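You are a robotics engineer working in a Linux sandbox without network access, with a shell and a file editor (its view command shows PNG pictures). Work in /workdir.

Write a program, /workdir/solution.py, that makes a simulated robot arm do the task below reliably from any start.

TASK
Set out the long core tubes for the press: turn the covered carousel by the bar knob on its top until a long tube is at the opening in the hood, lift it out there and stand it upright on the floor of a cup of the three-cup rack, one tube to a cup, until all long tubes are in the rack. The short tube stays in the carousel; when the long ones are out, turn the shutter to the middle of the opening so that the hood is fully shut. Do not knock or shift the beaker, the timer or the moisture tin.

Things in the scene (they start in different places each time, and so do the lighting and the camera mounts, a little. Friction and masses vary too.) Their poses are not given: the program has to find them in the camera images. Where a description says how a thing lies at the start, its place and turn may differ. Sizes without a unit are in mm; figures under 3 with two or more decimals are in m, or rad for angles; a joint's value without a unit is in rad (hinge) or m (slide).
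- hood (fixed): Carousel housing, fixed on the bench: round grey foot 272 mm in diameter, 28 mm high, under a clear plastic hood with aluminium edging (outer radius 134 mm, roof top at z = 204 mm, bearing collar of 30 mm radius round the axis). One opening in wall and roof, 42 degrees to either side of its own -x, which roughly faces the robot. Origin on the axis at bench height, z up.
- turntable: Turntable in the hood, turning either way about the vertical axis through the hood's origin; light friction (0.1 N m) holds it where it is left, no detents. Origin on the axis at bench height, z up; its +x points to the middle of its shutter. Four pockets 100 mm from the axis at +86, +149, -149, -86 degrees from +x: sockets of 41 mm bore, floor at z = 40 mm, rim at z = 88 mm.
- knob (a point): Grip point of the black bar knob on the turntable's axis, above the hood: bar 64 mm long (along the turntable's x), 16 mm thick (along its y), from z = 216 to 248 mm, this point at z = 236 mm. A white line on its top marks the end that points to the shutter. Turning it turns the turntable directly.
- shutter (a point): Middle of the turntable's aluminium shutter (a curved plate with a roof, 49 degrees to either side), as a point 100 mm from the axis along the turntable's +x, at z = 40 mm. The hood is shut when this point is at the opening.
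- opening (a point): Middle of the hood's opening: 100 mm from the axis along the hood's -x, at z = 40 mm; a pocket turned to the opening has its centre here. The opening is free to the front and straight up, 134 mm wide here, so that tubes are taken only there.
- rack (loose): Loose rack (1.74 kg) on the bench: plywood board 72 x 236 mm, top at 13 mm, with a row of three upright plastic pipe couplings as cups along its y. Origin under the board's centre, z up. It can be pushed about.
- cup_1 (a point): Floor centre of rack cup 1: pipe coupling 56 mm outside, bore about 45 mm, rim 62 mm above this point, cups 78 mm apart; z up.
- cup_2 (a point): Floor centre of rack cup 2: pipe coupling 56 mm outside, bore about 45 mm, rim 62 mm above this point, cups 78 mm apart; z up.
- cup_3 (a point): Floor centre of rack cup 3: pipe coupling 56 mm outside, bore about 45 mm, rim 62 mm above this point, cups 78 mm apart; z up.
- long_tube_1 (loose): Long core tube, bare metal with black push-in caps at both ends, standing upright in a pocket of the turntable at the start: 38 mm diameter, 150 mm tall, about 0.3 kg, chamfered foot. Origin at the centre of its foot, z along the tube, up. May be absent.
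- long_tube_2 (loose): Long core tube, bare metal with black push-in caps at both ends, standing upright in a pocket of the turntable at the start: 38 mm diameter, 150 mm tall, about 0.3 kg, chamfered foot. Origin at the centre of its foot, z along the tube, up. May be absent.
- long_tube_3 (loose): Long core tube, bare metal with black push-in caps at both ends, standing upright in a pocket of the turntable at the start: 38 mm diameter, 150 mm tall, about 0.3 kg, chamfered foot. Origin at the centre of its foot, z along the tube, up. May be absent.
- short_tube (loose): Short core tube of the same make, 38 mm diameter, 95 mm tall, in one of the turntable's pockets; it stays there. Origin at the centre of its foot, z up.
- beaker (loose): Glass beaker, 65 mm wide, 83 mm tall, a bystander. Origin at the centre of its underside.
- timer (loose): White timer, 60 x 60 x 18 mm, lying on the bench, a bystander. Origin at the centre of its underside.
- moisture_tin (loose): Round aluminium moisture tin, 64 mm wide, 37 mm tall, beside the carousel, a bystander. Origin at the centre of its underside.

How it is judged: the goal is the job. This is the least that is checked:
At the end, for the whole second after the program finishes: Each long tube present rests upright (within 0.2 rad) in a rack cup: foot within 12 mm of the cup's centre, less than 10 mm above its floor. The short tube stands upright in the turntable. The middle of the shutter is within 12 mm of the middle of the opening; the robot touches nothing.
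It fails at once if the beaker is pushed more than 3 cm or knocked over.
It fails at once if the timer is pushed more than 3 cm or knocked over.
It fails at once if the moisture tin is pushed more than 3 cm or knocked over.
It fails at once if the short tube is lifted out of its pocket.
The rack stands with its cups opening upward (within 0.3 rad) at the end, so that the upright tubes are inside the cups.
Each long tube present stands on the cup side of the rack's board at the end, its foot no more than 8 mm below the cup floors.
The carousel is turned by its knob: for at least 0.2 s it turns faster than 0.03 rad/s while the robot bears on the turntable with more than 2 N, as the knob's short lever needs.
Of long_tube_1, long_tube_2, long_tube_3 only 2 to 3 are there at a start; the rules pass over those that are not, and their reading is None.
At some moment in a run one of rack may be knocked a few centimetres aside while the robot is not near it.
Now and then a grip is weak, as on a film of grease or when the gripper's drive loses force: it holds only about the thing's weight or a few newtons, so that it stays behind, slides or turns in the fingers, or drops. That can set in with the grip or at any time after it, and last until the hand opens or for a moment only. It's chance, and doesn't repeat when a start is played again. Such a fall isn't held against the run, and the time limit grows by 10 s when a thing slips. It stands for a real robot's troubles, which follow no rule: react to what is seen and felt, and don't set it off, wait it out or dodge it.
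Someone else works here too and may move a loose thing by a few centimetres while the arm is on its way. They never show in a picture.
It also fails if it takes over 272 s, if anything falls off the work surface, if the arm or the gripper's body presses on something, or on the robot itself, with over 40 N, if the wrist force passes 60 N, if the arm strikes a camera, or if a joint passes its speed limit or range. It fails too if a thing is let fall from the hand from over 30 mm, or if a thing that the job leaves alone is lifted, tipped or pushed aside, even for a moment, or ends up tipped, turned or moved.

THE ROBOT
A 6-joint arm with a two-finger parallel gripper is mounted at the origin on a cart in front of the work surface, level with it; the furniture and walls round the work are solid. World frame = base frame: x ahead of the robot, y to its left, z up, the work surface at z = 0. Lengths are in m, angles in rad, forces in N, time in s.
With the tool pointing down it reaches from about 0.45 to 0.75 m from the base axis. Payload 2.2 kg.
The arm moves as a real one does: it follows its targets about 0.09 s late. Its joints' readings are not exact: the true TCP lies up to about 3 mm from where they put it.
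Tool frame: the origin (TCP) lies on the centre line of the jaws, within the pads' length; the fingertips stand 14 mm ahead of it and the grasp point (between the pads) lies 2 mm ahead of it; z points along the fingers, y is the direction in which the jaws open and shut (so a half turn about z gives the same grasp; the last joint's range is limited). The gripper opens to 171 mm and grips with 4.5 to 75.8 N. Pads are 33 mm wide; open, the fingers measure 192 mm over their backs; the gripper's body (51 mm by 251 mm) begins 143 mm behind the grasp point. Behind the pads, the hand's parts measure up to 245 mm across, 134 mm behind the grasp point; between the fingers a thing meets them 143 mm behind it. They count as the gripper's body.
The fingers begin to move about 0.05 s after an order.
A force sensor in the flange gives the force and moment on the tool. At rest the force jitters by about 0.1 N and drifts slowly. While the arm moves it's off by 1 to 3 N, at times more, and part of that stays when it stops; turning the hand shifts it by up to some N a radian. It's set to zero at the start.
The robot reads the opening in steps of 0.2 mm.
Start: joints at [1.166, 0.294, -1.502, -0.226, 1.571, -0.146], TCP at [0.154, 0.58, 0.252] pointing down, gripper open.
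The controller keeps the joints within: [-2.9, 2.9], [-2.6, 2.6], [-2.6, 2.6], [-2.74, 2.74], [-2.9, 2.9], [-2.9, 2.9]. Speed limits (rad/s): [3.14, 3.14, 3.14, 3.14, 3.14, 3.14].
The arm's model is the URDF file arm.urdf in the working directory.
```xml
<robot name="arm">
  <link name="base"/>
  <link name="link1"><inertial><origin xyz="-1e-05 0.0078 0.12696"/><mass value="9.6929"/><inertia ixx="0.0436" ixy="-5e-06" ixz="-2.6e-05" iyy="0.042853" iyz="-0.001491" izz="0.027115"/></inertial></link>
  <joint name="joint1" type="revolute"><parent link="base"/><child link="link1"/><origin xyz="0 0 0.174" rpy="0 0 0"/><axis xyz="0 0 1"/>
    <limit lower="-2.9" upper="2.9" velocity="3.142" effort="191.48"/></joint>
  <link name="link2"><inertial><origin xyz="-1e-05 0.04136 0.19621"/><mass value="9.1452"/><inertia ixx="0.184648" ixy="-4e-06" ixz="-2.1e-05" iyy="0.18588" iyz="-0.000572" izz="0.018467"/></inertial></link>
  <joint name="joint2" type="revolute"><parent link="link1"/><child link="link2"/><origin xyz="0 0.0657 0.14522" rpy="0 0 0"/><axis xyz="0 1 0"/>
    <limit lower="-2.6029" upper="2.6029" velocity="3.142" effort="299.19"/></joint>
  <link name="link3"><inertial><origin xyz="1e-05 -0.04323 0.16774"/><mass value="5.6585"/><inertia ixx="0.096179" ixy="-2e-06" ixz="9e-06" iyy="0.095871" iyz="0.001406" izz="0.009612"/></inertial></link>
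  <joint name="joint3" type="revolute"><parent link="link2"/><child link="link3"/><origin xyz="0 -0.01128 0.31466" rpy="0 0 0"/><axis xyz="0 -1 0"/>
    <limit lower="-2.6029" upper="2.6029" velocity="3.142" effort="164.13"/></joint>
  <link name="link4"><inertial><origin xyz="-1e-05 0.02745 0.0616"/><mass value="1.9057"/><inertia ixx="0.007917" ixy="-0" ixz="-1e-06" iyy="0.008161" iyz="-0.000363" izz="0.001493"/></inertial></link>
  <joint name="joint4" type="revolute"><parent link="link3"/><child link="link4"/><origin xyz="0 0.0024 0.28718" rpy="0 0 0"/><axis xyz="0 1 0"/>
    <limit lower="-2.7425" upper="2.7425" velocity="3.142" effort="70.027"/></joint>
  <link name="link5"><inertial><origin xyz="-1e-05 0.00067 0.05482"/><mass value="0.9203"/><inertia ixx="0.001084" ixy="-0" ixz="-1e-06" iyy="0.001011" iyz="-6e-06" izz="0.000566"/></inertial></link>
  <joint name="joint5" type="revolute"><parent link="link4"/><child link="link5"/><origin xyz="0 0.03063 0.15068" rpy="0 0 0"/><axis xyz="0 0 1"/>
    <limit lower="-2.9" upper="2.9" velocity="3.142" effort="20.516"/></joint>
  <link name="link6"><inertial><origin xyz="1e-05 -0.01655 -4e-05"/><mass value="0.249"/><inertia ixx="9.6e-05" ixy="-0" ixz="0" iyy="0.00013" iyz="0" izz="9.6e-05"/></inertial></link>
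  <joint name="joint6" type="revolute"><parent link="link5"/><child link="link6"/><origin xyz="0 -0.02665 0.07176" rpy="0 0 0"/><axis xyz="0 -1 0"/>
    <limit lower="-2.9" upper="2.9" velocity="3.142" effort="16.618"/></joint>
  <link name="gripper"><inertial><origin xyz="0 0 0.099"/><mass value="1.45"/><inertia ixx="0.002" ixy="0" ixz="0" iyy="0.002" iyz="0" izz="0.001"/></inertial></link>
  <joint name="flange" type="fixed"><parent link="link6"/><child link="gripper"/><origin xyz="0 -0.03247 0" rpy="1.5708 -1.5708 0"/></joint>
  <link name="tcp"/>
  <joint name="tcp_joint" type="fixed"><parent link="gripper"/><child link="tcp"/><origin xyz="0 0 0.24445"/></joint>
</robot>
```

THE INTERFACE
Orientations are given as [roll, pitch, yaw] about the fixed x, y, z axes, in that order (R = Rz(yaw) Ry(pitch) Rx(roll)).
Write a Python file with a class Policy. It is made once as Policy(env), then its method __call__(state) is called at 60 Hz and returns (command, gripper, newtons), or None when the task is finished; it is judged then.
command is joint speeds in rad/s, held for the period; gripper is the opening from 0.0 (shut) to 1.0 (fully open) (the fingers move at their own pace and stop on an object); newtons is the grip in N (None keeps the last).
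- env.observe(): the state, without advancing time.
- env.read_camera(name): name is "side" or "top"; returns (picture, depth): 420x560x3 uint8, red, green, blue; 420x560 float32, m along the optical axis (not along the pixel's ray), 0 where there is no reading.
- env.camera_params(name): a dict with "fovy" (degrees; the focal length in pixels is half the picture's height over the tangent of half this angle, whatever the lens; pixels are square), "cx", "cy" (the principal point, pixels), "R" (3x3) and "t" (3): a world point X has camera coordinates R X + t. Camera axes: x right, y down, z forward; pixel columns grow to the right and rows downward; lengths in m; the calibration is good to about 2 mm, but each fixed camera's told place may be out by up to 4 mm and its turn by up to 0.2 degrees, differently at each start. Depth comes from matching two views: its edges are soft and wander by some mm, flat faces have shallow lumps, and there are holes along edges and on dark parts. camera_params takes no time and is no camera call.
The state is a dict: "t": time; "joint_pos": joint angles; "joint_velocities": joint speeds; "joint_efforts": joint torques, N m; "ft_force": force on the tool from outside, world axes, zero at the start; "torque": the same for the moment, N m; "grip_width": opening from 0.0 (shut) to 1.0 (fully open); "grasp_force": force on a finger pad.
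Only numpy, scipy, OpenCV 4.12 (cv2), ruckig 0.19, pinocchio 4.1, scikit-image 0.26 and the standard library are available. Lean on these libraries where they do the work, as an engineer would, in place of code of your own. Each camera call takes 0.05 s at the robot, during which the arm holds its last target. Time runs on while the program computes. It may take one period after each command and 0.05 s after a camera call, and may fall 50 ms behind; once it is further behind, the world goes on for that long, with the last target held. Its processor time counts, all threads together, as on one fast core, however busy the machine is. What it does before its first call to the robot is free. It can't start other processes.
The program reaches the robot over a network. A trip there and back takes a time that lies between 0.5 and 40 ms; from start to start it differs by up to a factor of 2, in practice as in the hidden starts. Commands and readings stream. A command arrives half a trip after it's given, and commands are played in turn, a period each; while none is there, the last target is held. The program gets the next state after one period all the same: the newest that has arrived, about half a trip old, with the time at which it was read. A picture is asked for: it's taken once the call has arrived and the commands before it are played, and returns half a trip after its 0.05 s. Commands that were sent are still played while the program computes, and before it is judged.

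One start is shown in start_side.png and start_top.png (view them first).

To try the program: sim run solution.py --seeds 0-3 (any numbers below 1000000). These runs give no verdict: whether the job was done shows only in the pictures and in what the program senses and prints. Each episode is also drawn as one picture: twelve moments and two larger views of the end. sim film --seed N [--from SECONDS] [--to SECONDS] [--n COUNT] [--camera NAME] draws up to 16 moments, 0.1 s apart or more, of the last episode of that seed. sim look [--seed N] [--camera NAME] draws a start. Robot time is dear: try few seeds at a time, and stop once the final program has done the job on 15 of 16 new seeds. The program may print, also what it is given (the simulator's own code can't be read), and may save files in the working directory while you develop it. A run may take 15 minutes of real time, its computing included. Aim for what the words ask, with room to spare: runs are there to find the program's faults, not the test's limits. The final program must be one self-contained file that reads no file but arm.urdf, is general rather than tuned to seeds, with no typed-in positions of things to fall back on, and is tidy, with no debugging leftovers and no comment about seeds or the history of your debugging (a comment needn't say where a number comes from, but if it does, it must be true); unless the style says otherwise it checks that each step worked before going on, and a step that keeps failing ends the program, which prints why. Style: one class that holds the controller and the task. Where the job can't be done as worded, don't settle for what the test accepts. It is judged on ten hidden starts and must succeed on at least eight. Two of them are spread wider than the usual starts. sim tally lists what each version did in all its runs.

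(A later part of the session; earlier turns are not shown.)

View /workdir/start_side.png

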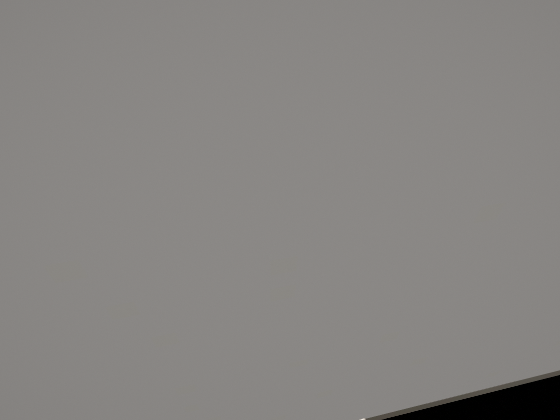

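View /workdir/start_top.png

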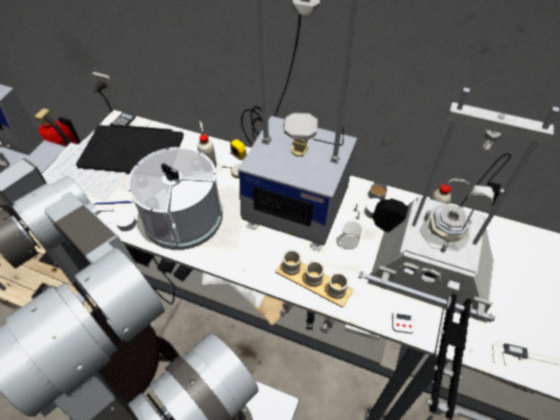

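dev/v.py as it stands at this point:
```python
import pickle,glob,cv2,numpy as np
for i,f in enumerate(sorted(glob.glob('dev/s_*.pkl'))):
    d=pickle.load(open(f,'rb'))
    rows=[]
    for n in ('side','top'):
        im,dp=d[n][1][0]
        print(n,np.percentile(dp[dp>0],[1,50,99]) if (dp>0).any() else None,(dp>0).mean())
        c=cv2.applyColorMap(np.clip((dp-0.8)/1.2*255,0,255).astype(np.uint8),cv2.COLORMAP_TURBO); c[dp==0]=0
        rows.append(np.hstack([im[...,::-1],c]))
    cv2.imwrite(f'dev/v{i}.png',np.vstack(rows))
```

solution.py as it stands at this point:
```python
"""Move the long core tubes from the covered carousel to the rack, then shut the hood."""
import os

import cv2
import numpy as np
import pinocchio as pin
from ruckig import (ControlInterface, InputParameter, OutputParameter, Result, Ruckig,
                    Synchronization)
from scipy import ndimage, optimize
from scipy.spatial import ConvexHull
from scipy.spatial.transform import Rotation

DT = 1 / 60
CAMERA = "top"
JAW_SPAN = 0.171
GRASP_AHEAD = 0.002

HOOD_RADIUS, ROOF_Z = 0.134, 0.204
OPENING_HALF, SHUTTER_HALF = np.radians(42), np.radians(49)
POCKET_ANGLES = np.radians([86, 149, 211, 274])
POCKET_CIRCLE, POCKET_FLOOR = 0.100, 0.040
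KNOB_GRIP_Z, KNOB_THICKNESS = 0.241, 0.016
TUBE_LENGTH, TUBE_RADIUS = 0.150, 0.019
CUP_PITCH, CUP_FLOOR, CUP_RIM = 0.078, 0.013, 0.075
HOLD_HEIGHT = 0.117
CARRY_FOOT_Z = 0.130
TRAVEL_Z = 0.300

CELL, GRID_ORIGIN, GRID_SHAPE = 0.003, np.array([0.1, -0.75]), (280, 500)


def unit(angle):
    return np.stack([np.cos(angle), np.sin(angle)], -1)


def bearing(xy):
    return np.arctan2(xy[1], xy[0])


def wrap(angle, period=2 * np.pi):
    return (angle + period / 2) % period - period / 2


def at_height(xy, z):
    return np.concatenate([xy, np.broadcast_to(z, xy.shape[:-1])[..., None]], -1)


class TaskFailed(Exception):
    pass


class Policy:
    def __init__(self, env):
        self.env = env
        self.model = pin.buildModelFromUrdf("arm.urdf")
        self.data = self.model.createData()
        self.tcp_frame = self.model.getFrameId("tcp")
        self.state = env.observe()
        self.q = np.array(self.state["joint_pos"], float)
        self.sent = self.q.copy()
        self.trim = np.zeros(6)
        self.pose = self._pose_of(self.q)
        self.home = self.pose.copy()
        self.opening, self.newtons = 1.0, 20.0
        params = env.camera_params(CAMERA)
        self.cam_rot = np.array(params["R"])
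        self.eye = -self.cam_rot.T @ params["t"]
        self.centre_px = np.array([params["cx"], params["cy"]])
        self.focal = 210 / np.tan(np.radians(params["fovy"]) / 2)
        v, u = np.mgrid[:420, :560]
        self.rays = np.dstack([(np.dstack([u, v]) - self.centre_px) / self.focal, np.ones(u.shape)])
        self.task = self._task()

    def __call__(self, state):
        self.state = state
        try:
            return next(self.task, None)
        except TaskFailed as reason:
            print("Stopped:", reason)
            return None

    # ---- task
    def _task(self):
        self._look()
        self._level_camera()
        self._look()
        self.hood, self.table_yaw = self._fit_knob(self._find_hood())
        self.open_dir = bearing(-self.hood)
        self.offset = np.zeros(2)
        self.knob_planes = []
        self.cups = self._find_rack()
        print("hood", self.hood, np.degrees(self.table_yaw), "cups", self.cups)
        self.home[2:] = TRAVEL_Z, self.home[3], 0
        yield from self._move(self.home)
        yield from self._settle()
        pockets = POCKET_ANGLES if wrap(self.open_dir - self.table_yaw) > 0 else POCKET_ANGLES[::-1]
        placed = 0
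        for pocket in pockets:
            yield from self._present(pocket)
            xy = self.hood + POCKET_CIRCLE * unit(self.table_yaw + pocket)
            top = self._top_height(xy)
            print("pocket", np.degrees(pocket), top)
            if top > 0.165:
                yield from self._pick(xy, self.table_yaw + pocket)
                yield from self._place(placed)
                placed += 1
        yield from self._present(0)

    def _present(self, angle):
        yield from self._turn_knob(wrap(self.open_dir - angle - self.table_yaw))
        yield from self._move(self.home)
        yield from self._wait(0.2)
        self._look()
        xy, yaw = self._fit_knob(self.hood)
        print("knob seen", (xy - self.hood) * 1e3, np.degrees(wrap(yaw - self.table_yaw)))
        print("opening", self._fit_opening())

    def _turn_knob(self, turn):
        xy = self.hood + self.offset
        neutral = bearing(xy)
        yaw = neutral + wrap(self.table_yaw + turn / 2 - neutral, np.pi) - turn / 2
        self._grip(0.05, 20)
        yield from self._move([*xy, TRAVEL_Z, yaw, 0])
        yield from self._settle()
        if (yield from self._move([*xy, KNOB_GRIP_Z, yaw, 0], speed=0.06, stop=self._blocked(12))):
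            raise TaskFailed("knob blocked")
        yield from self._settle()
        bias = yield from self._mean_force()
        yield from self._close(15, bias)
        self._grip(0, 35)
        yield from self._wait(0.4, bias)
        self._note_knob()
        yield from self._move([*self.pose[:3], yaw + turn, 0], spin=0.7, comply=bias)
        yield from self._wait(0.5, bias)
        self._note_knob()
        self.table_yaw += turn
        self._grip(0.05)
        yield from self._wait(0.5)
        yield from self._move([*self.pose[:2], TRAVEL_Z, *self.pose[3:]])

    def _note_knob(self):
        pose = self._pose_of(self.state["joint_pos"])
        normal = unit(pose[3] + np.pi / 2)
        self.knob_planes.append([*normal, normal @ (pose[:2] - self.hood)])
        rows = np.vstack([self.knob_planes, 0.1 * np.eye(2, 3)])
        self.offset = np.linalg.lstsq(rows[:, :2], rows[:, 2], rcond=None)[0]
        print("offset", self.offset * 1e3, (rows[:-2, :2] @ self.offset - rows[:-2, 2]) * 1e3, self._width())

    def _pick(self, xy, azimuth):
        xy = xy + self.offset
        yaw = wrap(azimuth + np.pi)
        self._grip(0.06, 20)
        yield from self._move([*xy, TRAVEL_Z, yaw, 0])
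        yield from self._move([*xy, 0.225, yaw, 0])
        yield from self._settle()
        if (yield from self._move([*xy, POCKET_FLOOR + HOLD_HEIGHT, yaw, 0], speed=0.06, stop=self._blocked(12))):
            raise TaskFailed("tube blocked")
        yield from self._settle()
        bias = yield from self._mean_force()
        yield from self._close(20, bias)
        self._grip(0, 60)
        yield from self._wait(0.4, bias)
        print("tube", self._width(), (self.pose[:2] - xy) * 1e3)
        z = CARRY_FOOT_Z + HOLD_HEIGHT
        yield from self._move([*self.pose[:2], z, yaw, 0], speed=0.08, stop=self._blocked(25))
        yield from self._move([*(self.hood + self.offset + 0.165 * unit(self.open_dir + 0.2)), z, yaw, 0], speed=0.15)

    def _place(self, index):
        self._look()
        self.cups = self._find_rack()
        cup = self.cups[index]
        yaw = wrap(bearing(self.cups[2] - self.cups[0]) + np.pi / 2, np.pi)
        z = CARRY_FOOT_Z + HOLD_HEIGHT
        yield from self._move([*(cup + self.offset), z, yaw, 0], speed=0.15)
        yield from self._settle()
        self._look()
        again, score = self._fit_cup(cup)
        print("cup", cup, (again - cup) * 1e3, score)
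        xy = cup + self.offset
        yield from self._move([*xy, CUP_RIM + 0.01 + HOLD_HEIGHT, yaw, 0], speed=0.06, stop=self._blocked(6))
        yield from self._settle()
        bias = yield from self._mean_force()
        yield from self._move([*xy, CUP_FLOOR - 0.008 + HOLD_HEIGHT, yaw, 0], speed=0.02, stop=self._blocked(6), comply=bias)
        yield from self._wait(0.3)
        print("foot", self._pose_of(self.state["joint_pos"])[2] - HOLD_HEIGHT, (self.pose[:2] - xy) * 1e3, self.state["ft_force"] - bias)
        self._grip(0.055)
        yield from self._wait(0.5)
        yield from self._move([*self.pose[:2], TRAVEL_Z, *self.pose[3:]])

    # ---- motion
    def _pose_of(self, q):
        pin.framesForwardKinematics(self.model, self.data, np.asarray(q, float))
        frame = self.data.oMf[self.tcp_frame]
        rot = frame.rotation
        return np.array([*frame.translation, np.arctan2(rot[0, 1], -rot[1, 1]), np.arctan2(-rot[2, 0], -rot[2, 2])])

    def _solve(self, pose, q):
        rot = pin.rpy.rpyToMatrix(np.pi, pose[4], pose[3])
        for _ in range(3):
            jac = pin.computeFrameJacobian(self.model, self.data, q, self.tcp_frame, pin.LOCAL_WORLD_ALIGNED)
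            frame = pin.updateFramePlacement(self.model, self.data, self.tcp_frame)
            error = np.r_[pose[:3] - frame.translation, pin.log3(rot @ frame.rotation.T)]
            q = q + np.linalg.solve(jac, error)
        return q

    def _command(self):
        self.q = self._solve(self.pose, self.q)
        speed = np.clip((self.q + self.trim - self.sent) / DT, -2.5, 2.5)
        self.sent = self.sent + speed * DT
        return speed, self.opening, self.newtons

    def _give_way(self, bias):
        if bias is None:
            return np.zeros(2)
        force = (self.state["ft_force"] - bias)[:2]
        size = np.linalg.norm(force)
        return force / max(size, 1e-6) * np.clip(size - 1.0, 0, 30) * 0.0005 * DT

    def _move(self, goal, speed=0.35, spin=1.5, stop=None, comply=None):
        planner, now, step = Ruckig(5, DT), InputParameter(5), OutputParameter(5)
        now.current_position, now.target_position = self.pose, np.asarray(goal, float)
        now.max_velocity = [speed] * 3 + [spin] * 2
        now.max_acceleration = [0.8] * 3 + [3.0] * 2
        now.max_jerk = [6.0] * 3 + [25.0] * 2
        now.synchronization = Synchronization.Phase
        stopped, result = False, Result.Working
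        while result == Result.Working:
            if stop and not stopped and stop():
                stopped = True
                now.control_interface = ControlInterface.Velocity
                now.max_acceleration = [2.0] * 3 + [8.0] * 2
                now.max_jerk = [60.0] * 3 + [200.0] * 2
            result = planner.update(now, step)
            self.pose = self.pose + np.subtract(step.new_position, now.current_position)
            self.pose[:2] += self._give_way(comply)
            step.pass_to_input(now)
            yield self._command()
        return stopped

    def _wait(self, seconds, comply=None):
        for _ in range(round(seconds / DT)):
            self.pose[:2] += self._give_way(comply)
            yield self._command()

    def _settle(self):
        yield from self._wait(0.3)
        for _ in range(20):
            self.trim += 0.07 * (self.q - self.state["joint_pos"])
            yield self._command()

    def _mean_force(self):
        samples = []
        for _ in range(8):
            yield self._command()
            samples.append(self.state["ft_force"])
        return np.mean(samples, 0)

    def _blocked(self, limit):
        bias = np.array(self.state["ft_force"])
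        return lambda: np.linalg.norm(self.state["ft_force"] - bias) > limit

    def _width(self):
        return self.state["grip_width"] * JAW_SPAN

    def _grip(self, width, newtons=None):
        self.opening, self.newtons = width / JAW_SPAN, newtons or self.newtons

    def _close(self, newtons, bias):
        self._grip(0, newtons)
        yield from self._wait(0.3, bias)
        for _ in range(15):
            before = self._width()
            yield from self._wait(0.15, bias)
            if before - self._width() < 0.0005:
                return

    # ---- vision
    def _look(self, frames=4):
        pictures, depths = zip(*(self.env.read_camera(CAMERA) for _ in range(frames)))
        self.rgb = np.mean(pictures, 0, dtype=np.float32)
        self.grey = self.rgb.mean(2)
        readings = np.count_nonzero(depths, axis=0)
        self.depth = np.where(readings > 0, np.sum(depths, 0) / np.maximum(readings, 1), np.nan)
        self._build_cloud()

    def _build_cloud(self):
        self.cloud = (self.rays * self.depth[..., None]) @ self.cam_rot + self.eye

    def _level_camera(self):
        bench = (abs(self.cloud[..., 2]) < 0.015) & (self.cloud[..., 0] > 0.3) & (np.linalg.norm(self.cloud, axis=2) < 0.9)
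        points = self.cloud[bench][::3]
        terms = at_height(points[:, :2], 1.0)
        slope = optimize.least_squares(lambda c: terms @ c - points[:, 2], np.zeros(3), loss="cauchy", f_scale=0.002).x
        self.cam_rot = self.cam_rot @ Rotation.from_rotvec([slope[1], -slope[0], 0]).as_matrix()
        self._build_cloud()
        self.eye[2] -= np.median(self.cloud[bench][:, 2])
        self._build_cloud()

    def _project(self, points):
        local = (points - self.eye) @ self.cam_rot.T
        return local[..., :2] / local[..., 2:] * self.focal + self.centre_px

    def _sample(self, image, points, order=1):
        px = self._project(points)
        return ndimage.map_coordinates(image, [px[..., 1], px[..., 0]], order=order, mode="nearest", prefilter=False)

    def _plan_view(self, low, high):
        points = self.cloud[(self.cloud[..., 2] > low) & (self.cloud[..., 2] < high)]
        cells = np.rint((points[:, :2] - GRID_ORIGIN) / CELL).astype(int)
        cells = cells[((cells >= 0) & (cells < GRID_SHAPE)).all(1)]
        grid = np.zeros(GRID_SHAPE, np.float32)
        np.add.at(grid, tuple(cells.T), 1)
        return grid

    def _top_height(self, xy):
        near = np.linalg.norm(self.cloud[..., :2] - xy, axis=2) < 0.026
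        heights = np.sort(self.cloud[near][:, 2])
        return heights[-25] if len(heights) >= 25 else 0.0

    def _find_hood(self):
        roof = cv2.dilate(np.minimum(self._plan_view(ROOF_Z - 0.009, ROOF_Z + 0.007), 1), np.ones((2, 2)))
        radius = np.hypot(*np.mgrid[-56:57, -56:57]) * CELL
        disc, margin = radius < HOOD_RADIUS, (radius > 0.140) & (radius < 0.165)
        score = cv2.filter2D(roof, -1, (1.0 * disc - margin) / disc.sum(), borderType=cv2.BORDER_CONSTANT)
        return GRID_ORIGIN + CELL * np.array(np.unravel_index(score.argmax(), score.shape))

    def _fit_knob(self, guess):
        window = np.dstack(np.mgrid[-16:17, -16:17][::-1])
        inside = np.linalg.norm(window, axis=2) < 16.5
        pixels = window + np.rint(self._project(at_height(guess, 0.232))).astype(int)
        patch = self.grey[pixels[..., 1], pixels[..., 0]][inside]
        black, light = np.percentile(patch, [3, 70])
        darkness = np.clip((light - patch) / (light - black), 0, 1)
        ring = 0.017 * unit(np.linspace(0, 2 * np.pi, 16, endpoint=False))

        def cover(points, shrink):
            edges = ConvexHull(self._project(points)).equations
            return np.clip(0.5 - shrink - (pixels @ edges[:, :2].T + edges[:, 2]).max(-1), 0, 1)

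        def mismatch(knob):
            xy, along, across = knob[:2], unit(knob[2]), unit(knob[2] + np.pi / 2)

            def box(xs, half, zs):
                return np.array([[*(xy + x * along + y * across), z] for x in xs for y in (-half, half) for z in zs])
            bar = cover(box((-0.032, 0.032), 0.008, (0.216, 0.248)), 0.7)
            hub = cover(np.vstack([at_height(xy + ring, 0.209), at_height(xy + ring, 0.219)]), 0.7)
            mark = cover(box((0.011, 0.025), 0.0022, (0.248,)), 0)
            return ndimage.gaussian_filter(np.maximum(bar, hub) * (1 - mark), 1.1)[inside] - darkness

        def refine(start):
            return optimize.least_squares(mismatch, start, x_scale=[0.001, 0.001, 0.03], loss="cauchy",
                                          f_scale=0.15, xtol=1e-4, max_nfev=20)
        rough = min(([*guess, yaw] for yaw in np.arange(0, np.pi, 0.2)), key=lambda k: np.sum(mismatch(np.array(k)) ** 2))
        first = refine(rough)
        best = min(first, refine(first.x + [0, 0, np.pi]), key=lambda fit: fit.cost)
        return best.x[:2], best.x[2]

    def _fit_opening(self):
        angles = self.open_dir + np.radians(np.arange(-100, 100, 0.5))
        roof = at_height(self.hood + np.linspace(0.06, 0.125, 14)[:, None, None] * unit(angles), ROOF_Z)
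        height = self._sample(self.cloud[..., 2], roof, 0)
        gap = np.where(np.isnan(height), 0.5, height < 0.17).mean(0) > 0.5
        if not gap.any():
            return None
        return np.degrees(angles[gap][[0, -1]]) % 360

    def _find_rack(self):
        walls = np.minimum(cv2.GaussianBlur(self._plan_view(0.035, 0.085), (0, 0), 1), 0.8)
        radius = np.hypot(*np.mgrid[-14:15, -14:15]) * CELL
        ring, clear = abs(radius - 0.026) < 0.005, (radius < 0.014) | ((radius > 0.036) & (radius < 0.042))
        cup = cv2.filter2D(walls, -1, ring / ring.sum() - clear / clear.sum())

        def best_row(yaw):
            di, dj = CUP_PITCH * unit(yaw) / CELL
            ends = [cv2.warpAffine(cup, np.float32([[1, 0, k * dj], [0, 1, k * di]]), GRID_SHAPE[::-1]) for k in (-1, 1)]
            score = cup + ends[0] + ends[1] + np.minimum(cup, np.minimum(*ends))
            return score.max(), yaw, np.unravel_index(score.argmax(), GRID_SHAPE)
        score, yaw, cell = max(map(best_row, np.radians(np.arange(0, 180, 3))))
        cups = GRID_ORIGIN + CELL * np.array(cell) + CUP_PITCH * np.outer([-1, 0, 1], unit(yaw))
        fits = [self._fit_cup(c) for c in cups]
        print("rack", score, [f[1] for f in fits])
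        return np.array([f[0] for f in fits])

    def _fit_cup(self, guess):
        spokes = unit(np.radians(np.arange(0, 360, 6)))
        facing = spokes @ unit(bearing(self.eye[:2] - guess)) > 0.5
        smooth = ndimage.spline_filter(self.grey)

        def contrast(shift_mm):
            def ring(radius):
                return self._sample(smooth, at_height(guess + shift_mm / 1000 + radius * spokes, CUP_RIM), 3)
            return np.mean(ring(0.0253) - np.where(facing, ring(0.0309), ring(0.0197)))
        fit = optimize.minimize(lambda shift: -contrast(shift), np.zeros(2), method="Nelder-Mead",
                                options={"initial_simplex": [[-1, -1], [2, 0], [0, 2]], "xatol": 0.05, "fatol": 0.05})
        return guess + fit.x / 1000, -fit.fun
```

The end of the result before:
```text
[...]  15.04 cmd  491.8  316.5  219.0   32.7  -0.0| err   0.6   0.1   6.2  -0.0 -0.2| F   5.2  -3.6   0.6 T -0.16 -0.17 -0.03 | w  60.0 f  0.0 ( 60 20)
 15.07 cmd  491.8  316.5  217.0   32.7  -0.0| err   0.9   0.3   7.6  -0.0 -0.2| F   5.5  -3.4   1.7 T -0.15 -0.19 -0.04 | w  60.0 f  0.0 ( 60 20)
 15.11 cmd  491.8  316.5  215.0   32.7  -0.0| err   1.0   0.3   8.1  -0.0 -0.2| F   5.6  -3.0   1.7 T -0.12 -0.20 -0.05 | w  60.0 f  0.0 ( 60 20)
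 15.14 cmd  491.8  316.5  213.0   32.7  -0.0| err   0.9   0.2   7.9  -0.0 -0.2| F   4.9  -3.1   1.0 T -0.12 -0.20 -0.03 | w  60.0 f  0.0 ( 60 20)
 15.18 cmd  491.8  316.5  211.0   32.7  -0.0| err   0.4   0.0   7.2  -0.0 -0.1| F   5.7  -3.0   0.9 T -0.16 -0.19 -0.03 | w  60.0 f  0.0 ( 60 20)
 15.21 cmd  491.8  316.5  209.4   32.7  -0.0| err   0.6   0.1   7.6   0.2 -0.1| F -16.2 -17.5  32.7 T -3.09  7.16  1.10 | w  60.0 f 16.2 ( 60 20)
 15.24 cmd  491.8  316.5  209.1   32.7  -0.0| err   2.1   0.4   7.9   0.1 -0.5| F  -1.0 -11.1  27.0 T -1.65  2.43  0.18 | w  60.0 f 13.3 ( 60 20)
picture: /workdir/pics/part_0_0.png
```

```bash
cd /workdir; cat > dev/op.py <<'E'
import sys; sys.path.insert(0,'.')
from solution import *
import pickle,glob
class Env:
    def __init__(s,f): s.p,s.fr=pickle.load(open(f,'rb'))['top']; s.i=0
    def observe(s): return dict(joint_pos=[1.166, 0.294, -1.502, -0.226, 1.571, -0.146],t=0)
    def camera_params(s,n): return s.p
    def read_camera(s,n): s.i+=1; return s.fr[s.i%6]
V=[]
for f in sorted(glob.glob('dev/s_*.pkl')):
    s=Policy(Env(f)); s._look(); s._level_camera(); s.hood,s.table_yaw=s._fit_knob(s._find_hood())
    ang=np.radians(np.arange(140,330,.5))
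    X=at_height(s.hood+np.linspace(.03,.15,80)[:,None,None]*unit(ang),ROOF_Z)
    g=s._sample(s.grey,X); h=np.nan_to_num(s._sample(s.cloud[...,2],X,0),nan=0)
    a=cv2.cvtColor(g.astype(np.uint8),cv2.COLOR_GRAY2BGR); b=cv2.applyColorMap(np.clip((h-.12)/.1*255,0,255).astype(np.uint8),cv2.COLORMAP_TURBO)
    im=np.vstack([a,b])
    for k in (-49,49): 
        x=int(((np.degrees(s.table_yaw)+k)%360-140)*2); cv2.line(im,(x,70),(x,90),(255,0,255))
    for d in range(160,330,20): cv2.putText(im,str(d),((d-140)*2,10),0,.3,(0,0,255))
    V.append(im)
cv2.imwrite('dev/k.png',cv2.resize(np.vstack([np.hstack(V[i:i+3]) for i in range(0,12,3)]),None,fx=1.5,fy=1.5))
E
python dev/op.py
```

View /workdir/dev/k.png

View /workdir/pics/part_0_0.png

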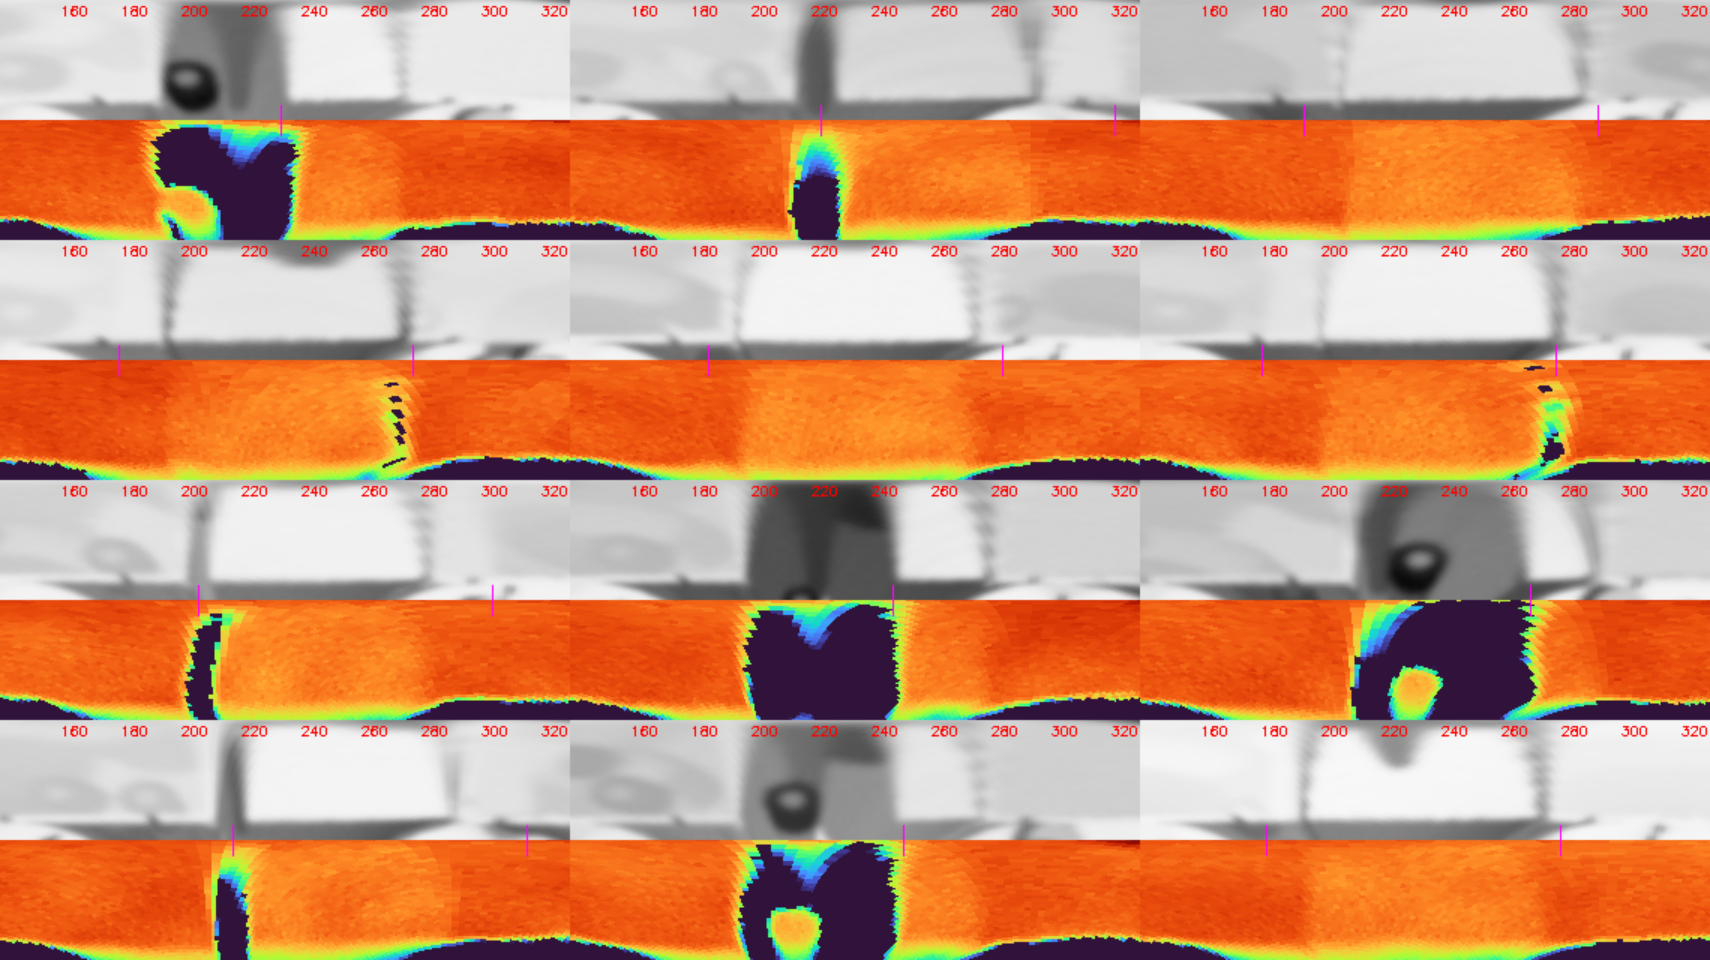

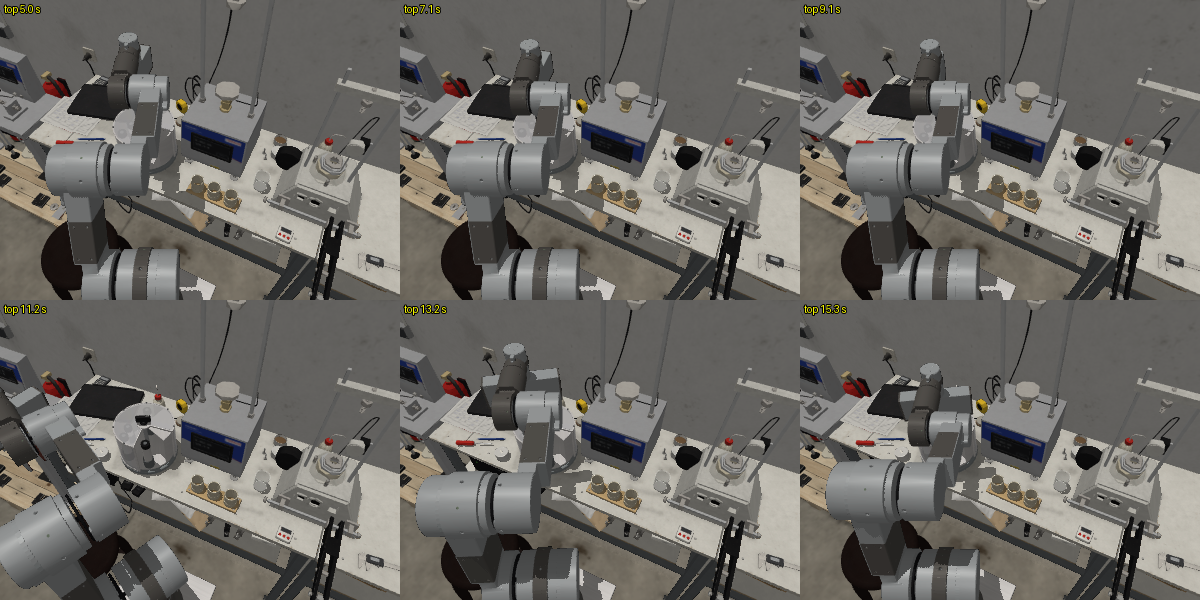

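```bash
cd /workdir; python - <<'E'
s=open('solution.py').read()
a=s.index("    def _fit_opening(self):"); b=s.index("    def _find_rack(self):")
s=s[:a]+'''    def _roof_heights(self, angles):
        roof = at_height(self.hood + np.linspace(0.06, 0.12, 20)[:, None, None] * unit(angles), ROOF_Z)
        return self._sample(self.cloud[..., 2], roof, 0)

    def _fit_opening(self):
        step = np.radians(0.5)
        angles = np.arange(0, 2 * np.pi, step)
        heights = self._roof_heights(angles)
        sunk = np.clip((np.nanmedian(heights) - heights) / 0.008, -0.5, 1)
        sunk = np.nan_to_num(sunk, nan=1).mean(0)
        window = ndimage.uniform_filter1d(sunk, round(2 * (OPENING_HALF - 0.04) / step), mode="wrap")
        return angles[ndimage.gaussian_filter1d(window, 4, mode="wrap").argmax()]

'''+s[b:]
s=s.replace("self.open_dir = bearing(-self.hood)","self.open_dir = self._fit_opening()")
s=s.replace('print("opening", self._fit_opening())','print("opening", np.degrees([self.open_dir, self._fit_opening()]))')
s=s.replace("HOLD_HEIGHT = 0.117","HOLD_HEIGHT = 0.120")
s=s.replace("speed=0.06, stop=self._blocked(12)","speed=0.025, stop=self._blocked(8)")
s=s.replace('''        self._grip(0.05, 20)
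        yield from self._move([*xy, TRAVEL_Z, yaw, 0])
''','''        self._grip(0.05, 20)
        yield from self._move([*xy, TRAVEL_Z, yaw, 0])
        yield from self._move([*xy, 0.272, yaw, 0])
''')
s=s.replace("self.open_dir + 0.2","self.open_dir + 0.1")
s=s.replace('''            samples.append(self.state["ft_force"])''','''            samples.append(self._side_force())''')
s=s.replace('''force = (self.state["ft_force"] - bias)[:2]''','''force = self._side_force() - bias''')
s=s.replace('''    def _give_way(''','''    def _side_force(self):
        torque = self.state["torque"]
        return np.array([-torque[1], torque[0]]) / 0.25

    def _give_way(''')
s=s.replace('self.state["ft_force"] - bias)\n        self._grip','self._side_force() - bias)\n        self._grip')
open('solution.py','w').write(s)
s=open('dev/op.py').read()
s=s.replace("    V.append","""    o=s._fit_opening()
    rr=np.linspace(.05,.125,30)[:,None]
    def sc(a):
        t=0
        for k in(-1,1):
            e=a+k*OPENING_HALF
            I=lambda off:s._sample(s.grey,at_height(s.hood+rr*unit(e)-k*off*unit(e+np.pi/2),ROOF_Z)).mean()
            t+=np.sqrt(abs(I(-.001)-I(.003))+abs(I(.003)-I(.007)))
        return t
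    print(np.degrees(o).round(1),np.degrees(max(o+np.radians(np.arange(-8,8,.25)),key=sc)).round(1))
    V.append""")
open('dev/op.py','w').write(s)
E
python dev/op.py; time dev/go 0
```

```text
228.5 233.8
251.5 256.7
248.0 247.2
238.5 236.5
235.5 236.5
244.5 240.8
239.5 242.0
235.0 239.0
247.5 253.3
248.5 253.3
233.0 236.5
234.5 235.3
seed 0: ran (122.79 s, 0.39 s of it while the program computed)
  peaks (forces smoothed over 0.04 s; joint_speed as a share of its limit): {'wrist_N': 21.75, 'joint_speed': 0.52}; upsets: ['rack knocked at 46.8 s']
  printed:
    0.0 rack 2.4116766 [np.float64(62.59008215801252), np.float64(66.05363825236137), np.float64(63.968674074649684)]
    0.0 hood [0.5754 0.3687] 282.9095709387778 cups [[ 0.4825 -0.0829]
     [ 0.485  -0.005 ]
     [ 0.4879  0.0729]]
    8.0 offset [0.9016 0.2069] [0.0093] 0.015890969548477425
    9.7 offset [0.5008 2.0891] [-0.0211  0.0362] 0.015890969548477425
    12.9 knob seen [0.0197 0.3236] -0.8373126383220131
    12.9 opening [229.  229.5]
    12.9 pocket 274.0 0.18848962114670365
    20.5 tube 0.03707892894644733 [ 0.0369 -0.015 ]
    22.6 rack 2.3887255 [np.float64(62.753044807763004), np.float64(66.24268027825617), np.float64(45.267502576491566)]
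    25.9 cup [ 0.4824 -0.0828] [-0.2075 -4.9548] 27.81437478944652
    32.0 foot 0.013423338243803318 [-0.1011  0.0539] [-12.2598   5.4095]
    39.8 offset [0.5012 2.0876] [-0.0211  0.037   0.0009] 0.015890969548477425
    42.2 offset [0.4442 2.1735] [ 0.0153  0.0165  0.0213 -0.0228] 0.015890969548477425
    45.4 knob seen [ 0.0174 -0.7982] 3.423944657870982
    45.4 opening [229.  232.5]
    45.4 pocket 211.0 0.18990659349117
    53.0 tube 0.03707892894644733 [ 0.0214 -0.0103]
    55.1 rack 1.965876 [np.float64(32.46263695112678), np.float64(64.39525788374985), np.float64(56.27513469888598)]
    58.1 cup [ 0.4954 -0.0362] [ 0.2352 -5.323 ] 27.146771799303558
    64.2 foot 0.013421240445971983 [-0.0917  0.0333] [-10.0642   3.3943]
    71.8 offset [0.4375 2.1836] [ 0.0196  0.0141  0.0237 -0.0111 -0.0144] 0.015890969548477425
    74.2 offset [0.4322 2.1854] [ 0.0243  0.0166  0.0212 -0.0078 -0.011  -0.0104] 0.015890969548477425
    77.4 knob seen [ 0.0109 -0.2934] -3.6079152015269207
    77.4 opening [229. 233.]
    77.4 pocket 149.0 0.13507537053993302
    83.8 offset [0.4305 2.186 ] [ 0.0258  0.0174  0.0204 -0.0067 -0.01   -0.0087 -0.0051] 0.015890969548477425
    86.2 offset [0.4311 2.1872] [ 0.025   0.0161  0.0217 -0.0058 -0.009  -0.0091 -0.0054  0.0046] 0.015890969548477425
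    89.4 knob seen [0.1308 0.0483] 0.3405274962588443
    89.4 opening [229. 233.]
    89.4 pocket 86.0 0.18901772955452667
    97.0 tube 0.03707892894644733 [ 0.0075 -0.0023]
    99.0 rack 1.9279368 [np.float64(32.553539262338965), np.float64(33.67375432699052), np.float64(56.15135103306035)]
    101.6 cup [0.4985 0.0409] [-0.609  -4.1083] 36.3691096906683
    107.7 foot 0.01346825416419406 [-0.0976  0.0092] [-8.6291  0.6955]
    115.1 offset [0.4299 2.1849] [ 0.0266  0.0185  0.0193 -0.0076 -0.0108 -0.0083 -0.0047  0.0071  0.0113] 0.015890969548477425
    118.1 offset [0.4308 2.184 ] [ 0.0259  0.0185  0.0193 -0.0087 -0.012  -0.0094 -0.0058  0.0073  0.0111  0.0042] 0.015890969548477425
    121.3 knob seen [ 0.3693 -0.3551] 1.3582194641120584
    121.3 opening [229. 233.]
    /workdir/dev/log/2232592.pkl
seed 0 drawn, picture: /workdir/pics/film_16_0.png
1 run

real	2m27.183s
user	0m0.043s
sys	0m0.009s
```

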